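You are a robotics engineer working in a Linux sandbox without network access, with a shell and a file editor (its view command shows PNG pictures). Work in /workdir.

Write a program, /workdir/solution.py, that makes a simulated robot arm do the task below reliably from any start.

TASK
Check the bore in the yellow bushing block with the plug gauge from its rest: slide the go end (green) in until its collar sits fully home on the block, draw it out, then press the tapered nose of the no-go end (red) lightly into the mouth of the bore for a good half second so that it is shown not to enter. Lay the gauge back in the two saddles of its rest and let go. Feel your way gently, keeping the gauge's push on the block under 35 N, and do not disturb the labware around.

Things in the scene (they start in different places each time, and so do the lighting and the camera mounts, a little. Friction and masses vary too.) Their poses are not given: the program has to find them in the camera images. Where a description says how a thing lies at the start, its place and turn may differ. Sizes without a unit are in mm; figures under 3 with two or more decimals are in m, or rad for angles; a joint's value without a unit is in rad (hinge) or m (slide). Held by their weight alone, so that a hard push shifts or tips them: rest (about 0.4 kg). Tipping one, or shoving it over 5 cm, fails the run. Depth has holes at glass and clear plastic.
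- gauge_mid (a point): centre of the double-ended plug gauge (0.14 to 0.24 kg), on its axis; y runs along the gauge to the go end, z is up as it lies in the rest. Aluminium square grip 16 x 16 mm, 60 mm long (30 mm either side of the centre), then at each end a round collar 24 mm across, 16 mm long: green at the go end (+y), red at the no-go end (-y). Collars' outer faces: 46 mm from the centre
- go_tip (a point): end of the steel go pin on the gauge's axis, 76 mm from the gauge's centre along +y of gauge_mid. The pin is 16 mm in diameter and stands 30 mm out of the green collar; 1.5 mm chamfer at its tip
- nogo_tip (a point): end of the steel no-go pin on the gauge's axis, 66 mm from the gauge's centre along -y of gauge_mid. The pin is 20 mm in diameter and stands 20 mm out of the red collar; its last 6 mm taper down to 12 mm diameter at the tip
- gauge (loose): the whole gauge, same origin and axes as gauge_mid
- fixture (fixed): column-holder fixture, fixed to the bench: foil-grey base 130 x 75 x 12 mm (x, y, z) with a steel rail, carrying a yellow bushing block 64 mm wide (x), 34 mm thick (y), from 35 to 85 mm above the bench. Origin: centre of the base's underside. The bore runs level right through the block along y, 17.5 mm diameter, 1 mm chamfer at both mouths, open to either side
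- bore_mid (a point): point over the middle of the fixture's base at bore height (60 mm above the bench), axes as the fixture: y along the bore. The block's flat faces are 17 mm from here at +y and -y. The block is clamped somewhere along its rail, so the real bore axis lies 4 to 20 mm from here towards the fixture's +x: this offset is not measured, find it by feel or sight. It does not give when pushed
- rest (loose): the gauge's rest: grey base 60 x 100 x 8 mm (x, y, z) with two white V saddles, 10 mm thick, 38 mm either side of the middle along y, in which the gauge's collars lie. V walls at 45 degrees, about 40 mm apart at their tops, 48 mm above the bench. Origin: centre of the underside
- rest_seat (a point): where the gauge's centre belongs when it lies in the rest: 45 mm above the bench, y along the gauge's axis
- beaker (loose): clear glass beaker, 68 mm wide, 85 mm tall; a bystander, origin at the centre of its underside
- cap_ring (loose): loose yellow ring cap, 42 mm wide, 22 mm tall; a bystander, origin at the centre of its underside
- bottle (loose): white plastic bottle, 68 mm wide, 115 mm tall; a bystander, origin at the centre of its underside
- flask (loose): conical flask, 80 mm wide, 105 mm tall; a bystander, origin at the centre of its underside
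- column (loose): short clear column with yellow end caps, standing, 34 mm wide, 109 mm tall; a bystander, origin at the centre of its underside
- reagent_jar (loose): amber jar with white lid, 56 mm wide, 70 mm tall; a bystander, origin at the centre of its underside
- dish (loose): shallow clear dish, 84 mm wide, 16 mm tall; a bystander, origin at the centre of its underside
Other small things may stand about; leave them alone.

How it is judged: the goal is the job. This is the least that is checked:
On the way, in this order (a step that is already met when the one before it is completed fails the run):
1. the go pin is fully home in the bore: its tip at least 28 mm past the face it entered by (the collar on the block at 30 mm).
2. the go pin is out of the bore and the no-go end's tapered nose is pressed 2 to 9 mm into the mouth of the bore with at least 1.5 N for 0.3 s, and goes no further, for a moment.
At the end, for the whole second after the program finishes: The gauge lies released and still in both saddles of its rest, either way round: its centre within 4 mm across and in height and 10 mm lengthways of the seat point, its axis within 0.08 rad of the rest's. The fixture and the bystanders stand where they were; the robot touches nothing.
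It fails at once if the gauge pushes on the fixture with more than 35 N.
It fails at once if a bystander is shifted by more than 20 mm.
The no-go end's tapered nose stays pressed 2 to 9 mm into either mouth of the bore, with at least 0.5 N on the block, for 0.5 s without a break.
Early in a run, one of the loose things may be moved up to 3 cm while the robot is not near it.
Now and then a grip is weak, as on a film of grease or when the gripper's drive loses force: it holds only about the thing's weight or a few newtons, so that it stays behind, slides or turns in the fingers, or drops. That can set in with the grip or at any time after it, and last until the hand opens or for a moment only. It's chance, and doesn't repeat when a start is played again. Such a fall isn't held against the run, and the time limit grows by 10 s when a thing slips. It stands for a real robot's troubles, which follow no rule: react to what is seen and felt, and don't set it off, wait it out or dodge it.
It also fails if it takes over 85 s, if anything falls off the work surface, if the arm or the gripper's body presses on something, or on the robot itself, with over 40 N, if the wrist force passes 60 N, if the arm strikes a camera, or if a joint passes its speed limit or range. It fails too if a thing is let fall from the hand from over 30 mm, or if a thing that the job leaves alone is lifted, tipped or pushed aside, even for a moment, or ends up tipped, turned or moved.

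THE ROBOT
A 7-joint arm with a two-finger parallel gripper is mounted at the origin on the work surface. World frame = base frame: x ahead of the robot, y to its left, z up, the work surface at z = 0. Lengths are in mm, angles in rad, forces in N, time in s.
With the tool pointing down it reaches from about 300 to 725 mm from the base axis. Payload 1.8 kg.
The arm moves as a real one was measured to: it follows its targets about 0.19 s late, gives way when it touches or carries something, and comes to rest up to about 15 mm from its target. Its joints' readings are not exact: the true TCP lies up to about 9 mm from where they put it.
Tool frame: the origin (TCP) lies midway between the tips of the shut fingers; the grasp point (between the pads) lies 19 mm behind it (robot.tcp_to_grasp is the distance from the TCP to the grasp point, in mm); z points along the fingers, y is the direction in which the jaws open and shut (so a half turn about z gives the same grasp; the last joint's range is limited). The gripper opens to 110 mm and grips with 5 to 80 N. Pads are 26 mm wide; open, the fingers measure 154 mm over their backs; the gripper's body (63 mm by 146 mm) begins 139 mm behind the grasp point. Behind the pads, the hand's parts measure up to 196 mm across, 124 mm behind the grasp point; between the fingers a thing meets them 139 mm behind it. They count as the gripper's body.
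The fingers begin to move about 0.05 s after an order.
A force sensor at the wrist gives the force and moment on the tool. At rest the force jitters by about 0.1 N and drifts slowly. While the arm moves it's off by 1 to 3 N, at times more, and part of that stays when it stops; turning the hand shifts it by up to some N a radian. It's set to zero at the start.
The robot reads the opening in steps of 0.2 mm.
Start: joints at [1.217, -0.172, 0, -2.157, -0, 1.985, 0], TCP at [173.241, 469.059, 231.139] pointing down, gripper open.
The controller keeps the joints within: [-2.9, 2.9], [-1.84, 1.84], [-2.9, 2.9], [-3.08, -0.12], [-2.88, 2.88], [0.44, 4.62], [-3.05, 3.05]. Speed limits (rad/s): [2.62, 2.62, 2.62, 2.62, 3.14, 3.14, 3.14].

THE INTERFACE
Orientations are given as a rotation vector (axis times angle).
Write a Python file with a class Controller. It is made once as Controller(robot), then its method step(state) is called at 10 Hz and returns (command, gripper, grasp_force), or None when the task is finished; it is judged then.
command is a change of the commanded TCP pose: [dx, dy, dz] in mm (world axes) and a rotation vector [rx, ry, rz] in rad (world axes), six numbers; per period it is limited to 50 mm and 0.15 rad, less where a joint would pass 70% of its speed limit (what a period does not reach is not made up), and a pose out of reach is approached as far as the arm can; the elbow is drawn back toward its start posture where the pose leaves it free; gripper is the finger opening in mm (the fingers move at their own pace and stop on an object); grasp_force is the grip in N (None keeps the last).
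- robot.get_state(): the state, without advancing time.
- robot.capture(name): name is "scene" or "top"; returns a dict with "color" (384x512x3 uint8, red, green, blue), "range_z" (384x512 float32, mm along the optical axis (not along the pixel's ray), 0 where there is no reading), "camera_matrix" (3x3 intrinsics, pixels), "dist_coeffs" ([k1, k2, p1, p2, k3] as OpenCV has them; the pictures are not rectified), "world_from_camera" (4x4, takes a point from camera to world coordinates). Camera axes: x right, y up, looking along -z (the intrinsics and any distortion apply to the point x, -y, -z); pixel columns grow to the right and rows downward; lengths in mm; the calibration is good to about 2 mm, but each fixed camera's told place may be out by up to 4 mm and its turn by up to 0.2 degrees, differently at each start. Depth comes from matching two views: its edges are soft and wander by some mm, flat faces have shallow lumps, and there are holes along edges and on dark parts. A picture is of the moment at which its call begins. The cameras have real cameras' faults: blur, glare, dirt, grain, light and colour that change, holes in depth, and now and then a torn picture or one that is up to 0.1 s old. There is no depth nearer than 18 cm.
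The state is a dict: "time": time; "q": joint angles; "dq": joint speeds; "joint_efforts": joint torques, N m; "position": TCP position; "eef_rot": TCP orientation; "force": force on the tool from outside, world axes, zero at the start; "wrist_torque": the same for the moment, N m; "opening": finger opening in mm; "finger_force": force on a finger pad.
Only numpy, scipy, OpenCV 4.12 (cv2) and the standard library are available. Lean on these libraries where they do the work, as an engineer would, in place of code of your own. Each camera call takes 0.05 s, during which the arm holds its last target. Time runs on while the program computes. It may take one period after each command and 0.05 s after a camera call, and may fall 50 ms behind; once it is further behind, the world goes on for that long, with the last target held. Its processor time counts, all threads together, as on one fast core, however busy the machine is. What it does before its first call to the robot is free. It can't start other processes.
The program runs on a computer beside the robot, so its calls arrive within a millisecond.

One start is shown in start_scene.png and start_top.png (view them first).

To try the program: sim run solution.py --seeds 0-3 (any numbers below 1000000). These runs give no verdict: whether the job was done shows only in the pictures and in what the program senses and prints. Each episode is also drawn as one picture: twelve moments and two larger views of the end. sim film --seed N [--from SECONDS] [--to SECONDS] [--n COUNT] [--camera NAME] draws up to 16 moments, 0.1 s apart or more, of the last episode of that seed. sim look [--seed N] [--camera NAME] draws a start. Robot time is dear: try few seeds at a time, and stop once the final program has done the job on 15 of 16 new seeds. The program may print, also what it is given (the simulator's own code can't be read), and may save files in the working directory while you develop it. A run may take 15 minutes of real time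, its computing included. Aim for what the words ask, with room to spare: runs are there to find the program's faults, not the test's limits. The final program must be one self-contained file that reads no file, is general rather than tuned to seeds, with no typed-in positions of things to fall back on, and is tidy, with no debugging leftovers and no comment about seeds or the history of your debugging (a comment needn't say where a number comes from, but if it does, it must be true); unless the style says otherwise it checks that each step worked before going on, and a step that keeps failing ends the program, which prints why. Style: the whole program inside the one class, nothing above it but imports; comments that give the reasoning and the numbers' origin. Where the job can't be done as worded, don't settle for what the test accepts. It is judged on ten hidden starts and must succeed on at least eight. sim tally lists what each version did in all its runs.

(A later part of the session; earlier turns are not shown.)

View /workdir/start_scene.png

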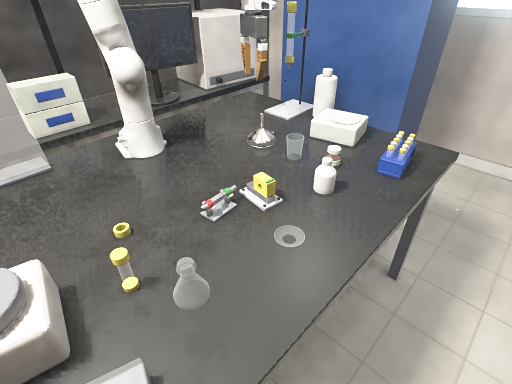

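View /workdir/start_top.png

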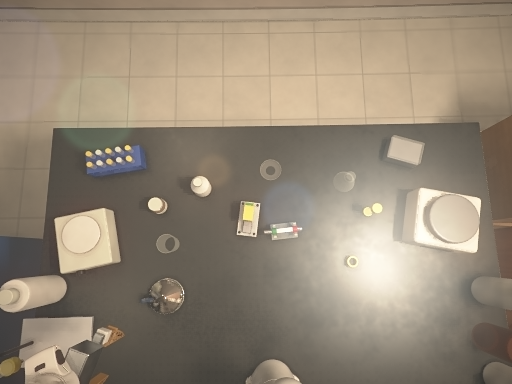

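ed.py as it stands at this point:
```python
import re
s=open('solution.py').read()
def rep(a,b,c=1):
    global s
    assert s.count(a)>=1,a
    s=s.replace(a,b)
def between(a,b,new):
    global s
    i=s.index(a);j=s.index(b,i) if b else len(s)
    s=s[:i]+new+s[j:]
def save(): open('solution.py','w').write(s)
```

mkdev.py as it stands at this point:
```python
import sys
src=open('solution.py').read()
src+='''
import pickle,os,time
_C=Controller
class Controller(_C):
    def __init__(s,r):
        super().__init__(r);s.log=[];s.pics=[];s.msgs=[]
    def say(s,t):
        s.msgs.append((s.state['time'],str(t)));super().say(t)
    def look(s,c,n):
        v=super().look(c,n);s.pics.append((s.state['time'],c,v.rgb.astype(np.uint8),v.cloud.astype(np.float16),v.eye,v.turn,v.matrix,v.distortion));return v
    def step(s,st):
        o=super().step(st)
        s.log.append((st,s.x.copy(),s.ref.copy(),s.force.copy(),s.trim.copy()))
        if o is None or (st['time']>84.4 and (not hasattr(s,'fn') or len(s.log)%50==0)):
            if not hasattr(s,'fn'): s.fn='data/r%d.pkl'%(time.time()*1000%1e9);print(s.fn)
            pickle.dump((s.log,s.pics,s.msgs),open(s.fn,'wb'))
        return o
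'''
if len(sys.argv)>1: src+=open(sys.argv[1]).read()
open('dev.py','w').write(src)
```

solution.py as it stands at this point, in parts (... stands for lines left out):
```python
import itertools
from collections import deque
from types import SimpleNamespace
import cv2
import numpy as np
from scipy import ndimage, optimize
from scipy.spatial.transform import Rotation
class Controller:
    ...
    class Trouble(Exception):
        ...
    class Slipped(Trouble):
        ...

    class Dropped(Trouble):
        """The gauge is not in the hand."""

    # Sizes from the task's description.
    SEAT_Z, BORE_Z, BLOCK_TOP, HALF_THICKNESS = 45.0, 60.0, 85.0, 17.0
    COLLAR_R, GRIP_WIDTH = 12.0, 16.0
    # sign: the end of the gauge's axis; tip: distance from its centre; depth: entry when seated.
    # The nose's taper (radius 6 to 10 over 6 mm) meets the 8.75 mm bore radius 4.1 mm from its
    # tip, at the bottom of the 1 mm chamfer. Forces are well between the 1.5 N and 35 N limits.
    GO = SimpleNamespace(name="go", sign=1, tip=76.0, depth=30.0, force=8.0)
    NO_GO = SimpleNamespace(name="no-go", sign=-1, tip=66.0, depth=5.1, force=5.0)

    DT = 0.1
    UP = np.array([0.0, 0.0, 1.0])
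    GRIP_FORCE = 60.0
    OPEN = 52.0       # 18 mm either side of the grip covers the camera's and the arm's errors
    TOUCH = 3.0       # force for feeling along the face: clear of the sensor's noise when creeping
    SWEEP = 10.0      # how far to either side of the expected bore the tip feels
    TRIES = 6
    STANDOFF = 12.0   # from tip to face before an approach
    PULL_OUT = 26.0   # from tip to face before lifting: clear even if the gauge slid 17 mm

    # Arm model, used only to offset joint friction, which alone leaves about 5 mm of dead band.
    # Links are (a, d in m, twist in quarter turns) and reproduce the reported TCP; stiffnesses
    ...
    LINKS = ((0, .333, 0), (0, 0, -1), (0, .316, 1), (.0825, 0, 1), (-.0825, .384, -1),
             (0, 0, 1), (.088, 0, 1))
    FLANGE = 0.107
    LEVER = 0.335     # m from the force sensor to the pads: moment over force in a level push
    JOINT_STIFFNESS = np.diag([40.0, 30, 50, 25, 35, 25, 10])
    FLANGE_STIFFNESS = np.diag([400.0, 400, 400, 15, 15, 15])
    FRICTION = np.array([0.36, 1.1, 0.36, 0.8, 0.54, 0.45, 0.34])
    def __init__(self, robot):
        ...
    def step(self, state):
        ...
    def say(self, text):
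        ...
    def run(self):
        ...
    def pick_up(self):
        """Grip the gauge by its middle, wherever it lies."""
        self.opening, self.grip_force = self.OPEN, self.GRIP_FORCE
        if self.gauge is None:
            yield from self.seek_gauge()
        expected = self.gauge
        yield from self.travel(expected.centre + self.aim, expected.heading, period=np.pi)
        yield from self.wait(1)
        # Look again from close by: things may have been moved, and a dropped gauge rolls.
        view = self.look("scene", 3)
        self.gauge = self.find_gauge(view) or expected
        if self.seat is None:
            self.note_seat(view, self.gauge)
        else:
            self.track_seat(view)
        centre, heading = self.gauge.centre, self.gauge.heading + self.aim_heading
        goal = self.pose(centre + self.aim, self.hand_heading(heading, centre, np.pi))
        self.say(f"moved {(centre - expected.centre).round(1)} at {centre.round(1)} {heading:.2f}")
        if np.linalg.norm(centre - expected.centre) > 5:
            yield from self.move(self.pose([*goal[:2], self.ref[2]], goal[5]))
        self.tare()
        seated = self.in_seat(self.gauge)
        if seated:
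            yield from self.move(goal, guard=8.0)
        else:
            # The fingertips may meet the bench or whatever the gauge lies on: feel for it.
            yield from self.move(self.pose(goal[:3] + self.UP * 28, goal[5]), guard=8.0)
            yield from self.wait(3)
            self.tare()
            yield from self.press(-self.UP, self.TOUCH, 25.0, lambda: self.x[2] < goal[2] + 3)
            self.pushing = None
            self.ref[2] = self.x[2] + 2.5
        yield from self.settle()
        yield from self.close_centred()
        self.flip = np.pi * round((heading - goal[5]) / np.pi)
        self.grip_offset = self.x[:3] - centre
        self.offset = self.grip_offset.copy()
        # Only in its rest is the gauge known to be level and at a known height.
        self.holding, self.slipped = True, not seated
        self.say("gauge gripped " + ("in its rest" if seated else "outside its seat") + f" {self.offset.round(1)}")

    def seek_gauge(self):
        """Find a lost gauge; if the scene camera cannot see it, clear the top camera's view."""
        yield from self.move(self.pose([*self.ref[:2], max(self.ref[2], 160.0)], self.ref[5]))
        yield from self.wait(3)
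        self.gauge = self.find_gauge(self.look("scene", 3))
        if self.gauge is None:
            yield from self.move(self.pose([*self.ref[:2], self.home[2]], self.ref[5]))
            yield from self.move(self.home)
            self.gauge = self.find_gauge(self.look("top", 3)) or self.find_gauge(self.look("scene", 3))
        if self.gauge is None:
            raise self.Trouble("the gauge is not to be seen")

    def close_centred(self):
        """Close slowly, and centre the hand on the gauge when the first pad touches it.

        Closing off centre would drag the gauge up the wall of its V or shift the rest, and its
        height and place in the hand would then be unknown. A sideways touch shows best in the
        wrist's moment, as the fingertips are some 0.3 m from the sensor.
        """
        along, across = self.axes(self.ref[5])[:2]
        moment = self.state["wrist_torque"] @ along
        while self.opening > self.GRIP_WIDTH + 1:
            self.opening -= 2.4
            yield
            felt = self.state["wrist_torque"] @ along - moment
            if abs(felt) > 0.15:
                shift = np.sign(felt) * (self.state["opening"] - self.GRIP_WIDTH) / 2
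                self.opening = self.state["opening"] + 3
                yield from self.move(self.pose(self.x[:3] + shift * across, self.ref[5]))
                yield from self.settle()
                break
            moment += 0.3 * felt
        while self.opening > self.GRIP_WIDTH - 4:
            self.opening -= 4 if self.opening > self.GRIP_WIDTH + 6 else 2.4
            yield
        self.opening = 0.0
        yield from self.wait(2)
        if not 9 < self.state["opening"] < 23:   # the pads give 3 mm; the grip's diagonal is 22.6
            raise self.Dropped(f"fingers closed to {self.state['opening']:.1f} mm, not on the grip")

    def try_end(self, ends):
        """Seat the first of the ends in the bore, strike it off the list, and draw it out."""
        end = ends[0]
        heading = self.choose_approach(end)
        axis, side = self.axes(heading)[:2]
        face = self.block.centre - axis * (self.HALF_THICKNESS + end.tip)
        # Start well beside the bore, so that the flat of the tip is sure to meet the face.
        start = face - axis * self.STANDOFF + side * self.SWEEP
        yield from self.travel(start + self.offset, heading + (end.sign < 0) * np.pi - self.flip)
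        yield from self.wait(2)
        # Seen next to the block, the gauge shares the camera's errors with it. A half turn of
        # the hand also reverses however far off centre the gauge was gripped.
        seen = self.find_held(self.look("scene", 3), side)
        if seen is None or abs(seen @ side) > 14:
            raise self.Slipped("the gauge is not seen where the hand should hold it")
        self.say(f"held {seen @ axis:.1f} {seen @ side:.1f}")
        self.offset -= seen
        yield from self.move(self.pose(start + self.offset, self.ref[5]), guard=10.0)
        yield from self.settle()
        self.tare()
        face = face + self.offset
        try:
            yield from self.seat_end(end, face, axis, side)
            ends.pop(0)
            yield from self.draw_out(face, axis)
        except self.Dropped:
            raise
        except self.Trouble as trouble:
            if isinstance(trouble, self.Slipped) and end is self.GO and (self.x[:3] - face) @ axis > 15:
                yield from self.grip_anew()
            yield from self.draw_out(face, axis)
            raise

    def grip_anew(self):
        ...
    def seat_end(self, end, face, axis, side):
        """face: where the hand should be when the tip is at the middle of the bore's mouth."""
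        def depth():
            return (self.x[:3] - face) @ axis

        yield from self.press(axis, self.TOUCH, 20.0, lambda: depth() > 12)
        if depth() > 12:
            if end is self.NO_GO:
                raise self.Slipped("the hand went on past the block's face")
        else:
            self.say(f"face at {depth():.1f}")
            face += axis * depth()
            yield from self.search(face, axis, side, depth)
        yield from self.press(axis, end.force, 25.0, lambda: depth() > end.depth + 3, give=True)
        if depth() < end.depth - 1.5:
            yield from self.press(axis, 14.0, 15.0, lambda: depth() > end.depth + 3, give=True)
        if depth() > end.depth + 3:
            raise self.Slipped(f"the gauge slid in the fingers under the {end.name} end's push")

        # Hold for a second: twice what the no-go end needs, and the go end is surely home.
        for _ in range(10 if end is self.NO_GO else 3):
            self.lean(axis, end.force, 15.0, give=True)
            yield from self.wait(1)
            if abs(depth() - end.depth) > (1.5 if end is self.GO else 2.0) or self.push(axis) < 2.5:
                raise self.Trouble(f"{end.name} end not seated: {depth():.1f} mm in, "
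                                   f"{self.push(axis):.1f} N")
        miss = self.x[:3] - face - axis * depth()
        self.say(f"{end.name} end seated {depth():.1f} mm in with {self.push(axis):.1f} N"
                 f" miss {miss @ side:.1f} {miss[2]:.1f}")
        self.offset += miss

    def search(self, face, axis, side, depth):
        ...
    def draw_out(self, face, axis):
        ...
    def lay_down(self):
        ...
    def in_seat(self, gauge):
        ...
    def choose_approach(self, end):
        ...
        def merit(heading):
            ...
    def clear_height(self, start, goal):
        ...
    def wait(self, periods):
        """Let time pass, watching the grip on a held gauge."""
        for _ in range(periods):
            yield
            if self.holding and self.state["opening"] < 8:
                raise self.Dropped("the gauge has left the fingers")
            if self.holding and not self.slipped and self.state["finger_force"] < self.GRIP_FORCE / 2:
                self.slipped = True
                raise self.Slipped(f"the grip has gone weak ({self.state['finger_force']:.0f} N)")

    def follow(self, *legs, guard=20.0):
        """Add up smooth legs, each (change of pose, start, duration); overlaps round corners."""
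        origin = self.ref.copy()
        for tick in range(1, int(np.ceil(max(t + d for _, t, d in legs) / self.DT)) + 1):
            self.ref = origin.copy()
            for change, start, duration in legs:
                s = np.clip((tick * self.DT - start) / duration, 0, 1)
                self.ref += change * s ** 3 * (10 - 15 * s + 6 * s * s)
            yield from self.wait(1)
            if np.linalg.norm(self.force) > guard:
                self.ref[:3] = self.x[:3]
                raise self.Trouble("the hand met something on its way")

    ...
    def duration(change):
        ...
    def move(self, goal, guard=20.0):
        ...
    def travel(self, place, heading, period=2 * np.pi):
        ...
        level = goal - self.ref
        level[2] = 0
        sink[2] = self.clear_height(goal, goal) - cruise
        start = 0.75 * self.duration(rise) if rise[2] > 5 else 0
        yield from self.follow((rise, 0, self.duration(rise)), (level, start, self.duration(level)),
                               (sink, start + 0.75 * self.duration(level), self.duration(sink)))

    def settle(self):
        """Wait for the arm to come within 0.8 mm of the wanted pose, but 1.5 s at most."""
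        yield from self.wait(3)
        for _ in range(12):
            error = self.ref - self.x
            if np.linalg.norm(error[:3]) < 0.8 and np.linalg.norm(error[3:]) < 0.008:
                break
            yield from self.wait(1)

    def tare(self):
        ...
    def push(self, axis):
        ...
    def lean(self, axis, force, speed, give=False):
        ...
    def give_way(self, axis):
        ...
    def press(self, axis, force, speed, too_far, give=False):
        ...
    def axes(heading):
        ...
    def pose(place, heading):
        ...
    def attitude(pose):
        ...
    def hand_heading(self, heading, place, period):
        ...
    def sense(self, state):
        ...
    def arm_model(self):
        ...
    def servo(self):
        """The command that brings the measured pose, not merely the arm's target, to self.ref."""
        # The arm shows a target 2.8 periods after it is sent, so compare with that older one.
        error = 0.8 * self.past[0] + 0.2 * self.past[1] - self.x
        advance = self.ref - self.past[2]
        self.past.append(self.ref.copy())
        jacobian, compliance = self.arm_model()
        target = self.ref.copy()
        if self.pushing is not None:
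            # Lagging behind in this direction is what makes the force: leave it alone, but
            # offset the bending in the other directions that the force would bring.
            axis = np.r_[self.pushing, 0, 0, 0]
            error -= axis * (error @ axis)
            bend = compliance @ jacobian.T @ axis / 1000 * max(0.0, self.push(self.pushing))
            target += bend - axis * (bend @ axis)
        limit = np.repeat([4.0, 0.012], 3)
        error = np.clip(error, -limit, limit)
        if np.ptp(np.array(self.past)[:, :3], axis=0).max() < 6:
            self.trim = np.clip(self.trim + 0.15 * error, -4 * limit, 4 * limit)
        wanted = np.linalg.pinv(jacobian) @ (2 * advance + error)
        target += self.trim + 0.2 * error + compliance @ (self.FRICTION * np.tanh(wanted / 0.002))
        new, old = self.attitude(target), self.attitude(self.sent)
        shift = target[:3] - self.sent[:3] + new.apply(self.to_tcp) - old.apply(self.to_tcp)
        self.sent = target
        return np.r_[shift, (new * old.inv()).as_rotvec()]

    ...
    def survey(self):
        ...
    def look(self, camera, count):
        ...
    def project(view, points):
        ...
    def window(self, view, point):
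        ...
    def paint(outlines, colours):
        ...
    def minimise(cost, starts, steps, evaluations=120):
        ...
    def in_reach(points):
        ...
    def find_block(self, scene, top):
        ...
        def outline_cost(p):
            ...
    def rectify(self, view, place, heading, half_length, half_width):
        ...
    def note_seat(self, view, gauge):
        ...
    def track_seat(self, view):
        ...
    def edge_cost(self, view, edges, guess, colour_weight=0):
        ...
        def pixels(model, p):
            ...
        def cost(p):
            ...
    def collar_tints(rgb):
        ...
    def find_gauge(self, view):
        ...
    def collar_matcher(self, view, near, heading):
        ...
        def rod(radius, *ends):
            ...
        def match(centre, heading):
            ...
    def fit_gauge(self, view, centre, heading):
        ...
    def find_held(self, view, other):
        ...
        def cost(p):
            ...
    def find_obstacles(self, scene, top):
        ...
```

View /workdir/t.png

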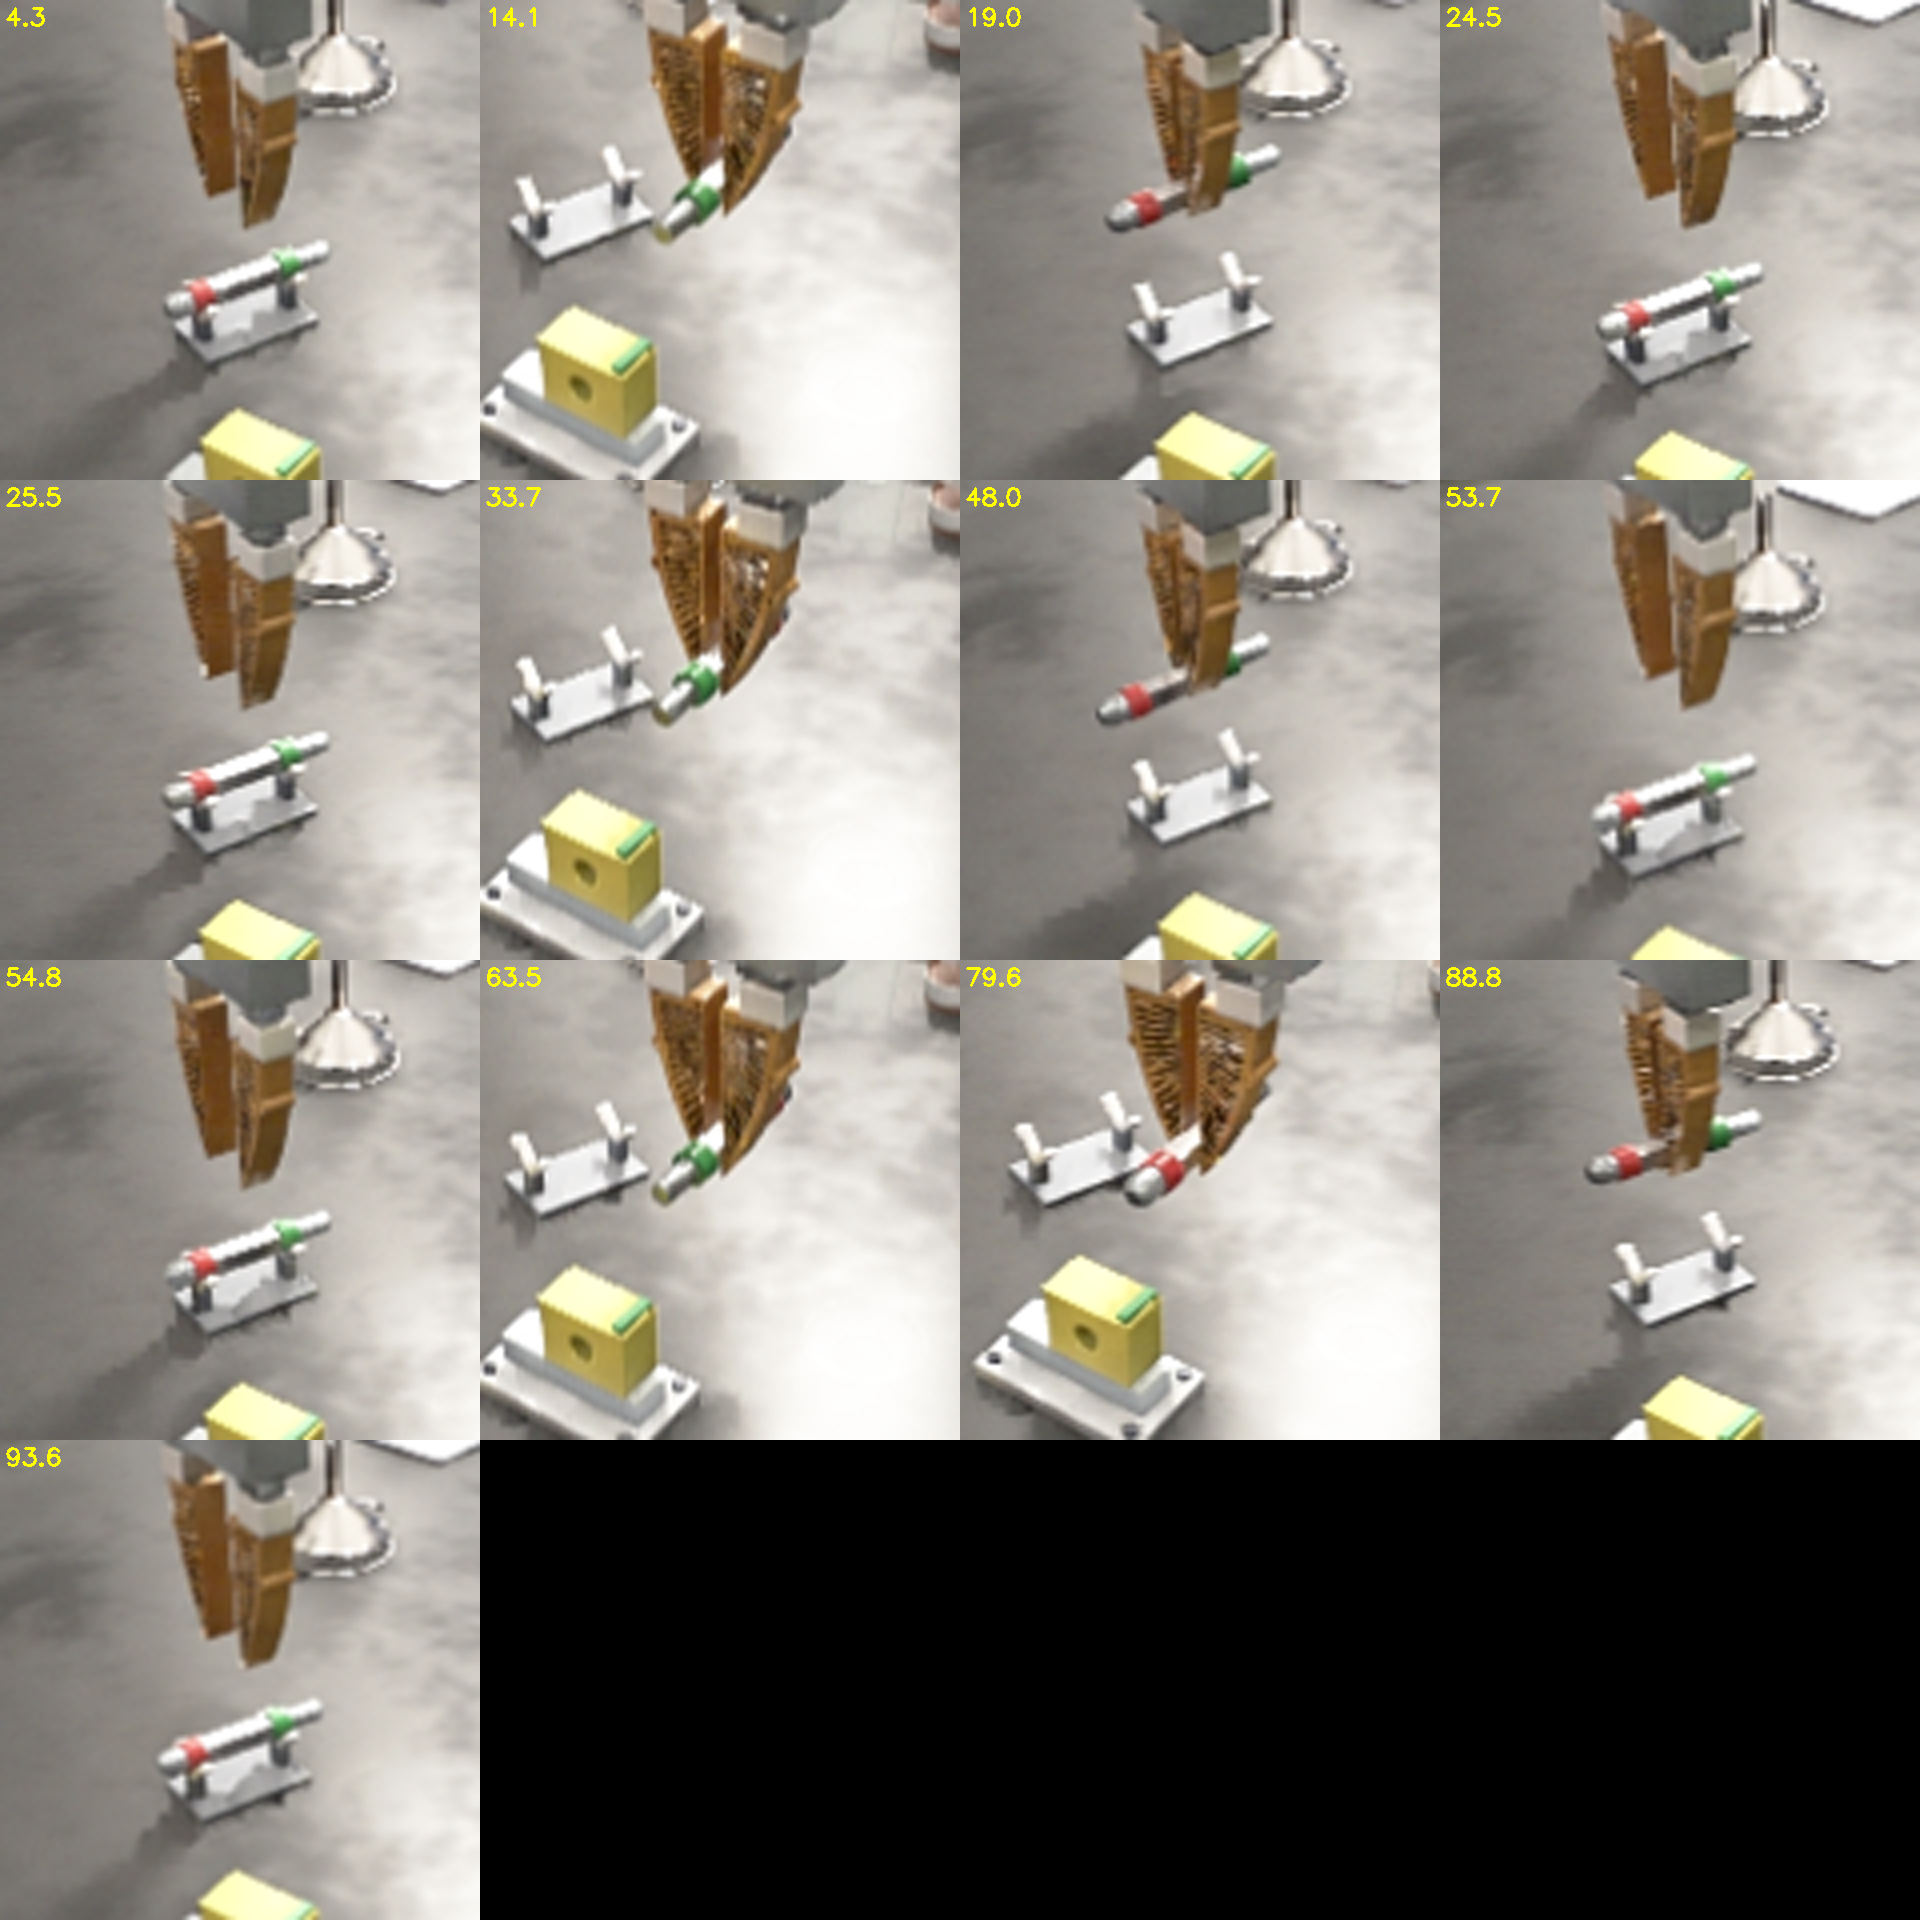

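```bash
cd /workdir; cat > p4.py <<'E'
from ed import *
between("        yield from self.press(axis, end.force, 25.0","        miss = self.x",'''        for _ in range(3):
            yield from self.press(axis, self.SEAT_FORCE, 25.0, lambda: depth() > end.depth + 2.5, give=True)
            stuck_at = depth()
            if stuck_at > end.depth - 1.5:
                break
            # Caught on the chamfer or binding: push harder, but only until it moves again.
            yield from self.press(axis, self.FIRM, 15.0, lambda: depth() > stuck_at + 1, give=True)
            self.ref[:3] += axis * ((self.x - self.ref)[:3] @ axis + 6)
        if depth() > end.depth + 2.5:
            raise self.Slipped(f"the gauge slid in the fingers under the {end.name} end's push")
        for _ in range(round(end.hold / self.DT)):
            if abs(depth() - end.depth) > end.tolerance or self.push(axis) < 2.0:
                kind = self.Slipped if depth() > end.depth + end.tolerance else self.Trouble
                raise kind(f"{end.name} end not seated: {depth():.1f} mm in, {self.push(axis):.1f} N")
            self.lean(axis, self.SEAT_FORCE, 10.0, give=True)
            yield from self.wait(1)
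''')
between("    # sign: the end","    DT = 0.1",'''    # sign: which end of the gauge's axis; tip: distance from its centre; depth: entry when seated.
    # The nose's taper (radius 6 to 10 over 6 mm) meets the 8.75 mm bore radius 4.1 mm from its
    # tip, at the bottom of the 1 mm chamfer. It is held there for twice the half second asked.
    GO = SimpleNamespace(name="go", sign=1, tip=76.0, depth=30.0, tolerance=1.8, hold=0.2)
    NO_GO = SimpleNamespace(name="no-go", sign=-1, tip=66.0, depth=5.1, tolerance=2.2, hold=1.0)

''')
rep('''    TOUCH = 3.0       # force for feeling along the face: clear of the sensor's noise when creeping
''','''    TOUCH = 2.6       # push for feeling along the face: well clear of the sensor's noise
    SEAT_FORCE = 3.6  # push on a seated end: over twice the 1.5 N that counts as pressing
    FIRM = 12.0       # push to free a sticking end: a third of the 35 N allowed
''')
rep('''            if self.holding and not self.slipped and self.state["finger_force"] < self.GRIP_FORCE / 2:
                self.slipped = True
''','''            if self.holding and not self.slipped and self.state["finger_force"] < 0.85 * self.GRIP_FORCE:
                self.slipped, self.grip_force = True, 80.0   # squeeze as hard as the gripper can
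''')
between("    def follow(","    def settle",'''    def leg(self, change):
        """A change of pose cut into smooth steps, within 350 mm/s, 600 mm/s^2 and 1.35 rad/s."""
        length, turn = np.linalg.norm(change[:3]), abs(change[5])
        ramp = np.clip(np.sqrt(np.pi / 2 * length / 600), 0.2 + 0.3 * min(turn, 1), np.pi / 2 * 350 / 600)
        ramp, cruise = (int(np.ceil(t / self.DT)) for t in (ramp, max(ramp, length / 350, turn / 1.35)))
        speed = np.convolve(np.ones(cruise), np.sin(np.pi * (np.arange(ramp) + 0.5) / ramp))
        return np.outer(speed / speed.sum(), change)

    def follow(self, steps, guard):
        for step in steps:
            self.ref += step
            yield from self.wait(1)
            if np.linalg.norm(self.force) > guard:
                self.ref[:3] = self.x[:3]
                raise self.Trouble("the hand met something on its way")

    def move(self, goal, guard=20.0):
        yield from self.follow(self.leg(goal - self.ref), guard)

    def travel(self, place, heading, period=2 * np.pi):
        """Rise, cross over everything and hover above a place; the legs overlap to round corners."""
        goal = self.pose(place, self.hand_heading(heading, place, period))
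        cruise = max(self.clear_height(self.ref, goal), self.ref[2])
        vertical = self.pose(self.UP, 0)
        steps = np.zeros((0, 6))
        for change in (vertical * (cruise - self.ref[2]), (goal - self.ref) * (1 - vertical),
                       vertical * (self.clear_height(goal, goal) - cruise)):
            if np.abs(change).max() > 1e-3:
                leg = self.leg(change)
                overlap = min(3, len(steps), len(leg))
                steps[len(steps) - overlap:] += leg[:overlap]
                steps = np.vstack([steps, leg[overlap:]])
        yield from self.follow(steps, 20.0)

''')
rep('''        new, old = self.attitude(target)''','''        # Keep within the 0.15 rad a period can take, as the excess would be lost.
        target[5] = self.sent[5] + np.clip(target[5] - self.sent[5], -0.145, 0.145)
        new, old = self.attitude(target)''')
rep("        yield from self.wait(2)\n        # Seen next","        yield from self.wait(3)\n        # Seen next")
save()
E
python3 p4.py
cat > drop.py <<'E'
    def step(s,st,_step=step):
        o=_step(s,st)
        if not hasattr(s,'mode'): s.mode=None;s.n=0
        if s.mode is None and hasattr(s,'block'):
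            s.mode=int(abs(s.block.centre[0])/7+abs(s.block.centre[1])/11+OFF)%5 if MODE is None else MODE;print('MODE',s.mode)
        if o is None: return o
        txt=' '.join(m for t,m in s.msgs)
        last=lambda k:[st['time']-t for t,m in s.msgs if k in m][0] if k in txt else -1
        go=[last('gripped')>1.0,last('gripped')>1.8,last('face at')>.3,last('go end seated')>2.6,last('no-go end seated')>3][s.mode]
        if go and s.n<2:
            s.n+=1;print('LET GO',st['time'],s.x[:3].round());return o[0],26,o[2]
        return o
MODE=None;OFF=0
E
python3 mkdev.py drop.py; sim run dev.py --seeds 15-20 | grep -v 'drawn\|printed\|room'
```

```text
seed 15: ran (48.67 s, 0.57 s of it while the program computed)
  peaks (forces smoothed over 0.04 s; joint_speed as a share of its limit): {'wrist_N': 4.85, 'joint_speed': 0.49}
      0.0 s  gauge [537.   2.  42.] [542. -80.  48.] 0.98
    MODE 4
      4.4 s  gauge [537.   2.  41.] [544. -82.  49.] 0.98
      4.4 s  moved [ 0.5 -0.5  0. ] at [540.5 -45.3  45. ] 1.54
      4.4 s  seat 0.0 0.0 0.0 0.000
      9.8 s  gauge gripped in its rest [ 4.6  2.9 -0.8]
     14.1 s  held -14.5 -1.9
     17.3 s  face at 2.7
     19.8 s  go end seated 29.9 mm in with 3.5 N miss 1.9 0.5
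     24.9 s  held 15.0 0.1
     28.7 s  face at 0.9
     31.1 s  no-go end seated 4.6 mm in with 3.6 N miss 0.6 -0.3
    LET GO 34.2167 [546. -36. 130.]
     34.3 s  the grip has gone weak (0 N)
    LET GO 34.3167 [544. -41. 130.]
     34.4 s  seat 0.0 0.0 0.0 0.000
     34.6 s  the gauge has left the fingers
     35.5 s  gauge [539.   0.  44.] [546. -82.  49.] 0.98
     36.5 s  gauge [540.   1.  43.] [542. -80.  47.] 0.98
     36.5 s  rest [ 0.  -1.5] 0.00 0.98 0.97
     36.5 s  moved [ 0.5 -0.3  0. ] at [541.5 -45.   45. ] 1.53
     36.5 s  seat 0.3 -1.0 0.0 -0.007
     41.5 s  gauge gripped in its rest [ 5.6  1.1 -0.3]
     42.8 s  rest [ 0.  -1.5] 0.00 0.84 0.82
     42.8 s  held [ 0.04238462  1.5746355  -3.26626915]
     45.3 s  laid [ 0.9  0.4 -0.2]
     47.1 s  rest [ 0.  -1.5] 0.00 0.98 0.94
     47.1 s  gauge [539.   1.  42.] [545. -81.  48.] 0.98
     47.1 s  seat 0.3 -1.4 0.0 0.010
     47.1 s  done: the go end enters, the no-go end does not; gauge back in its rest
    data/r226061700.pkl
seed 16: ran (61.44 s, 0.89 s of it while the program computed)
  peaks (forces smoothed over 0.04 s; joint_speed as a share of its limit): {'wrist_N': 4.81, 'joint_speed': 0.48}
      0.0 s  gauge [518.  52.  41.] [508. -29.  46.] 0.95
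    MODE 1
      4.2 s  gauge [518.  53.  40.] [505. -27.  45.] 0.95
      4.2 s  moved [-0.6  0.2  0. ] at [514.2   6.3  45. ] 1.34
      4.2 s  seat 0.0 0.0 0.0 0.000
      9.9 s  gauge gripped in its rest [ 3.  -4.1 -1.3]
    LET GO 11.8167 [643. -19. 153.]
     11.9 s  the grip has gone weak (0 N)
    LET GO 11.9167 [664. -22. 152.]
     12.2 s  the gauge has left the fingers
     12.9 s  gauge [723.  28.  13.] [733. -56.  15.] 0.92
     13.7 s  gauge [724.  26.  14.] [734. -56.  15.] 0.92
     13.7 s  rest [-1.5  1.5] 0.00 0.85 0.84
     13.7 s  moved [ 1.1 -0.3  0. ] at [729.9 -19.8  12. ] 1.65
     13.7 s  seat 23.4 -216.0 -33.0 0.318
     20.3 s  gauge gripped outside its seat [-1.6 -3.2 11.8]
     23.0 s  rest [-1.5  1.5] 0.00 0.88 0.86
     23.0 s  held [-1.4493808  -6.35638128  2.51367188]
     26.8 s  laid [ 3.7 -0.5 -3.7]
     28.6 s  rest [0.  1.5] 0.00 0.97 0.97
     28.6 s  gauge [513.  58.  36.] [506. -25.  46.] 0.95
     29.6 s  gauge [516.  57.  39.] [507. -26.  46.] 0.95
     29.6 s  rest [0.  1.5] 0.00 0.97 0.97
     29.6 s  moved [-0.5  0.5  0. ] at [513.4   9.1  45. ] 1.33
     29.6 s  seat 2.5 1.4 0.0 -0.008
     34.2 s  gauge gripped in its rest [ 5.2 -5.9 -0.7]
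     36.8 s  held -0.3 -5.5
     39.9 s  face at -0.5
     42.6 s  go end seated 30.0 mm in with 3.3 N miss -3.3 0.5
     46.6 s  held 2.2 2.3
     50.0 s  face at 2.4
     52.3 s  no-go end seated 4.7 mm in with 3.6 N miss 0.7 0.5
     55.5 s  rest [-1.5  0. ] 0.00 0.89 0.89
     55.5 s  held [ 0.12919429  0.54746241 -1.59375   ]
     58.0 s  laid [-0.9  0.1 -0.2]
     59.9 s  rest [ 0.  -1.5] 0.00 0.96 0.96
     59.9 s  gauge [517.  52.  41.] [505. -27.  44.] 0.95
     59.9 s  seat -0.8 -0.7 0.0 0.012
     59.9 s  done: the go end enters, the no-go end does not; gauge back in its rest
    data/r226081656.pkl
seed 17: ran (71.49 s, 1.14 s of it while the program computed)
  peaks (forces smoothed over 0.04 s; joint_speed as a share of its limit): {'wrist_N': 4.89, 'joint_speed': 0.46}
      0.0 s  gauge [466. -39.  43.] [ 476. -116.   44.] 0.88
    MODE 3
      4.3 s  gauge [465. -38.  43.] [ 475. -115.   43.] 0.89
      4.3 s  moved [-0.3  0.1  0. ] at [472.  -83.2  45. ] 1.70
      4.3 s  seat 0.0 0.0 0.0 0.000
      8.8 s  gauge gripped in its rest [-0.1  5.6 -0.6]
      8.9 s  the grip has gone weak (17 N)
      9.0 s  seat 0.0 0.0 0.0 0.000
      9.5 s  laid [-0.   0.2  0.1]
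     11.3 s  rest [0. 0.] 0.00 0.99 0.99
     11.3 s  gauge [467. -39.  44.] [ 481. -118.   45.] 0.88
     12.2 s  gauge [466. -38.  43.] [ 476. -116.   44.] 0.88
     12.2 s  rest [0. 0.] 0.00 0.99 0.99
     12.2 s  moved [ 0.1 -0.5  0. ] at [472.1 -83.5  45. ] 1.70
     12.2 s  seat -0.3 -0.0 0.0 0.006
     17.2 s  gauge gripped in its rest [-0.4  4.4 -0.2]
     19.6 s  held 3.8 0.2
     22.4 s  face at -0.7
     25.2 s  go end seated 30.1 mm in with 3.2 N miss -2.8 0.3
    LET GO 27.9083 [ 684. -130.  150.]
     28.0 s  the grip has gone weak (0 N)
    LET GO 28.0083 [ 687. -104.  148.]
     28.3 s  the gauge has left the fingers
     29.0 s  gauge [ 680. -240.   15.] [ 686. -163.   13.] 0.94
     30.8 s  gauge [ 680. -241.   15.] [ 686. -163.   13.] 0.94
     30.8 s  rest [ 0. 45.] 0.20 0.32 0.09
     30.8 s  moved [-0.  -0.4  0. ] at [ 680.8 -203.5   12. ] -1.63
     30.8 s  seat -144.8 -192.6 -33.0 -3.327
     37.5 s  gauge gripped outside its seat [-4.2  4.4 10.7]
     41.4 s  rest [0. 0.] 0.00 0.91 0.91
     41.4 s  held [-2.15167249 17.13712539  1.80376053]
     45.8 s  laid [ 0.7 -0.3 -0.1]
     47.6 s  rest [0. 3.] 0.00 0.97 0.86
     47.6 s  gauge [460. -36.  42.] [ 472. -113.   44.] 0.89
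     48.6 s  gauge [460. -35.  41.] [ 470. -112.   42.] 0.89
     48.6 s  rest [0. 0.] 0.00 0.97 0.97
     48.6 s  moved [ 0.2 -0.4  0. ] at [468.1 -81.1  45. ] 1.70
     48.6 s  seat 2.5 0.6 0.0 0.008
     52.7 s  gauge gripped in its rest [-0.2  5.6 -0. ]
     55.5 s  held 0.0 -0.9
     59.3 s  face at 3.7
     61.4 s  no-go end seated 4.7 mm in with 3.5 N miss 3.0 0.7
     64.8 s  rest [1.5 1.5] 0.00 0.88 0.88
     64.8 s  held [-0.18957709  1.618943   -2.49060059]
     68.1 s  laid [-1.1  0.2 -0. ]
     69.9 s  rest [0.  1.5] 0.00 0.96 0.95
     69.9 s  gauge [460. -38.  42.] [ 474. -117.   45.] 0.90
     69.9 s  seat 0.3 1.0 0.0 0.004
     69.9 s  done: the go end enters, the no-go end does not; gauge back in its rest
    data/r226083320.pkl
seed 18: ran (45.59 s, 0.64 s of it while the program computed)
  peaks (forces smoothed over 0.04 s; joint_speed as a share of its limit): {'wrist_N': 4.28, 'joint_speed': 0.42}
      0.0 s  gauge [430. 176.  40.] [430.  99.  40.] 0.93
    MODE 1
      3.8 s  gauge [424. 182.  36.] [426. 101.  38.] 0.92
      3.8 s  moved [-0.5  0.3  0. ] at [437.9 124.9  45. ] 1.58
      3.8 s  seat 0.0 0.0 0.0 0.000
      7.6 s  gauge gripped in its rest [ 0.1 -0.3 -0.1]
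      8.7 s  the grip has gone weak (13 N)
    LET GO 9.4083 [456. 118. 126.]
    LET GO 9.5083 [447. 123. 127.]
      9.7 s  rest [-1.5  1.5] 0.00 0.95 0.93
      9.7 s  held None
     10.1 s  the gauge has left the fingers
     11.0 s  gauge [424. 184.  39.] [423. 108.  37.] 0.93
     11.9 s  gauge [423. 186.  38.] [425. 106.  39.] 0.93
     11.9 s  rest [-1.5  1.5] 0.00 0.96 0.94
     11.9 s  moved [-0. -0.  0.] at [436.1 130.4  45. ] 1.60
     11.9 s  seat 5.5 1.9 0.0 0.023
     16.8 s  gauge gripped in its rest [ 3.2 -0.4 -0.3]
     19.2 s  held 3.0 -2.1
     21.6 s  face at 0.3
     24.1 s  go end seated 30.1 mm in with 3.1 N miss -0.4 0.2
     29.2 s  held 6.1 -0.8
     32.7 s  face at -0.0
     35.0 s  no-go end seated 4.7 mm in with 3.7 N miss -0.3 -0.3
     39.7 s  rest [-1.5  0. ] 0.00 0.92 0.92
     39.7 s  held [ 0.01871118  1.27846568 -2.20580292]
     42.2 s  laid [-0.7  0.4 -0.1]
     44.0 s  rest [0. 0.] 0.00 0.98 0.98
     44.0 s  gauge [423. 184.  35.] [429.  99.  40.] 0.93
     44.0 s  seat 0.9 0.6 0.0 -0.004
     44.0 s  done: the go end enters, the no-go end does not; gauge back in its rest
    data/r226068123.pkl
seed 19: ran (66.68 s, 0.88 s of it while the program computed)
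  peaks (forces smoothed over 0.04 s; joint_speed as a share of its limit): {'wrist_N': 5.36, 'joint_speed': 0.42}
      0.0 s  gauge [538. 122.  44.] [533.  45.  46.] 0.97
    MODE 2
      4.1 s  gauge [539. 122.  45.] [534.  44.  48.] 0.97
      4.1 s  moved [ 0.2 -0.2  0. ] at [535.4  78.2  45. ] 1.47
      4.1 s  seat 0.0 0.0 0.0 0.000
      9.2 s  gauge gripped in its rest [11.5 -0.9 -0.5]
     11.4 s  held 2.7 -1.8
     14.0 s  face at 0.3
    LET GO 14.2583 [653. -28.  60.]
    LET GO 14.3583 [654. -27.  60.]
     14.7 s  the gauge has left the fingers
     16.2 s  gauge [656.   8.  22.] [643. -68.  18.] 0.95
     17.1 s  gauge [656.   8.  22.] [643. -67.  17.] 0.95
     17.1 s  rest [0. 0.] 0.00 0.77 0.77
     17.1 s  moved [ 0.1 -0.1  0. ] at [642.5 -28.1  12. ] 1.43
     17.1 s  seat -95.4 -116.8 -33.0 -0.047
     23.9 s  gauge gripped outside its seat [ 5.5 -1.3 11.3]
     26.2 s  rest [0. 0.] 0.00 0.88 0.88
     26.2 s  held [-0.73204958 -6.91983245  4.21061134]
     29.8 s  laid [ 1.1  0.  -1.4]
     31.6 s  rest [0. 3.] -0.04 0.94 0.85
     31.6 s  gauge [538. 127.  45.] [529.  50.  47.] 0.96
     32.7 s  gauge [538. 126.  45.] [529.  49.  47.] 0.96
     32.7 s  rest [0. 0.] 0.00 0.94 0.94
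     32.7 s  moved [ 0.4 -0.5  0. ] at [532.   83.6  45. ] 1.42
     32.7 s  seat 4.9 1.1 0.0 -0.007
     36.6 s  gauge gripped in its rest [13.1 -1.9 -0. ]
     38.8 s  held 2.1 -4.6
     42.5 s  face at -0.4
     45.4 s  go end seated 30.0 mm in with 3.3 N miss -3.5 0.7
     50.5 s  held 13.8 -2.9
     53.7 s  face at -0.7
     56.2 s  no-go end seated 4.7 mm in with 3.6 N miss -1.7 -0.9
     60.7 s  rest [0. 0.] 0.00 0.85 0.85
     60.7 s  held [ 0.12833721  0.94050295 -1.91015625]
     63.3 s  laid [-0.7 -0.2 -0.1]
     65.1 s  rest [0. 0.] 0.00 0.96 0.96
     65.1 s  gauge [539. 119.  47.] [530.  42.  48.] 0.97
     65.1 s  seat -0.8 0.5 0.0 0.003
     65.1 s  done: the go end enters, the no-go end does not; gauge back in its rest
    data/r226130523.pkl
seed 20: ran (58.47 s, 0.92 s of it while the program computed)
  peaks (forces smoothed over 0.04 s; joint_speed as a share of its limit): {'wrist_N': 5.35, 'joint_speed': 0.31}
      0.0 s  gauge [483.  -5.  45.] [494. -84.  47.] 0.96
    MODE 1
      4.3 s  gauge [488.  -8.  48.] [492. -83.  46.] 0.96
      4.3 s  moved [-0.3  0.5  0. ] at [488.7 -48.9  45. ] 1.67
      4.3 s  seat 0.0 0.0 0.0 0.000
      9.0 s  gauge gripped in its rest [ 3.5  0.5 -0.6]
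    LET GO 10.8167 [ 604. -173.  128.]
     10.9 s  the grip has gone weak (0 N)
    LET GO 10.9167 [ 613. -180.  126.]
     11.2 s  the gauge has left the fingers
     12.1 s  gauge [ 630. -141.   17.] [ 640. -220.   16.] 0.95
     13.1 s  gauge [ 631. -142.   18.] [ 640. -220.   16.] 0.94
     13.1 s  rest [-3.  3.] 0.28 0.51 0.49
     13.1 s  moved [-0.4  0.   0. ] at [ 632.2 -182.2   12. ] 1.66
     13.1 s  seat -147.3 -129.2 -33.0 -0.000
     19.7 s  gauge gripped outside its seat [-0.2 -0.2 11.6]
     22.2 s  rest [0. 0.] 0.00 0.84 0.84
     22.2 s  held [ 0.55222026 -5.35053187  3.24448238]
     25.8 s  laid [ 2.7  0.3 -2.7]
     27.6 s  rest [0. 0.] 0.00 0.98 0.98
     27.6 s  gauge [479.  -1.  43.] [489. -79.  44.] 0.96
     28.6 s  gauge [486.  -6.  47.] [489. -80.  45.] 0.97
     28.6 s  gauge [486.  -6.  47.] [530. -58.   3.] 0.60
     28.6 s  rest [0. 0.] 0.00 0.98 0.98
     28.6 s  moved [-0.4 -0.2  0. ] at [487.3 -46.9  45. ] 1.66
     28.6 s  seat 2.1 1.1 0.0 -0.009
     32.7 s  gauge gripped in its rest [ 4.2  0.2 -0.4]
     35.1 s  held 2.4 -3.0
     37.6 s  face at -0.4
     40.3 s  go end seated 30.2 mm in with 3.0 N miss -1.5 0.5
     44.1 s  held 2.2 -0.8
     46.7 s  face at 1.9
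     49.0 s  no-go end seated 4.7 mm in with 3.5 N miss 0.1 -0.1
     51.8 s  rest [0. 0.] 0.00 0.83 0.83
     51.8 s  held [-0.10123621  1.01042818 -1.57986921]
     55.1 s  laid [-1.6  0.2 -0. ]
     56.9 s  rest [0. 0.] 0.00 0.98 0.98
     56.9 s  gauge [481.  -5.  45.] [493. -84.  48.] 0.97
     56.9 s  seat 0.2 1.5 0.0 0.005
     56.9 s  done: the go end enters, the no-go end does not; gauge back in its rest
    data/r226136122.pkl
6 run
```

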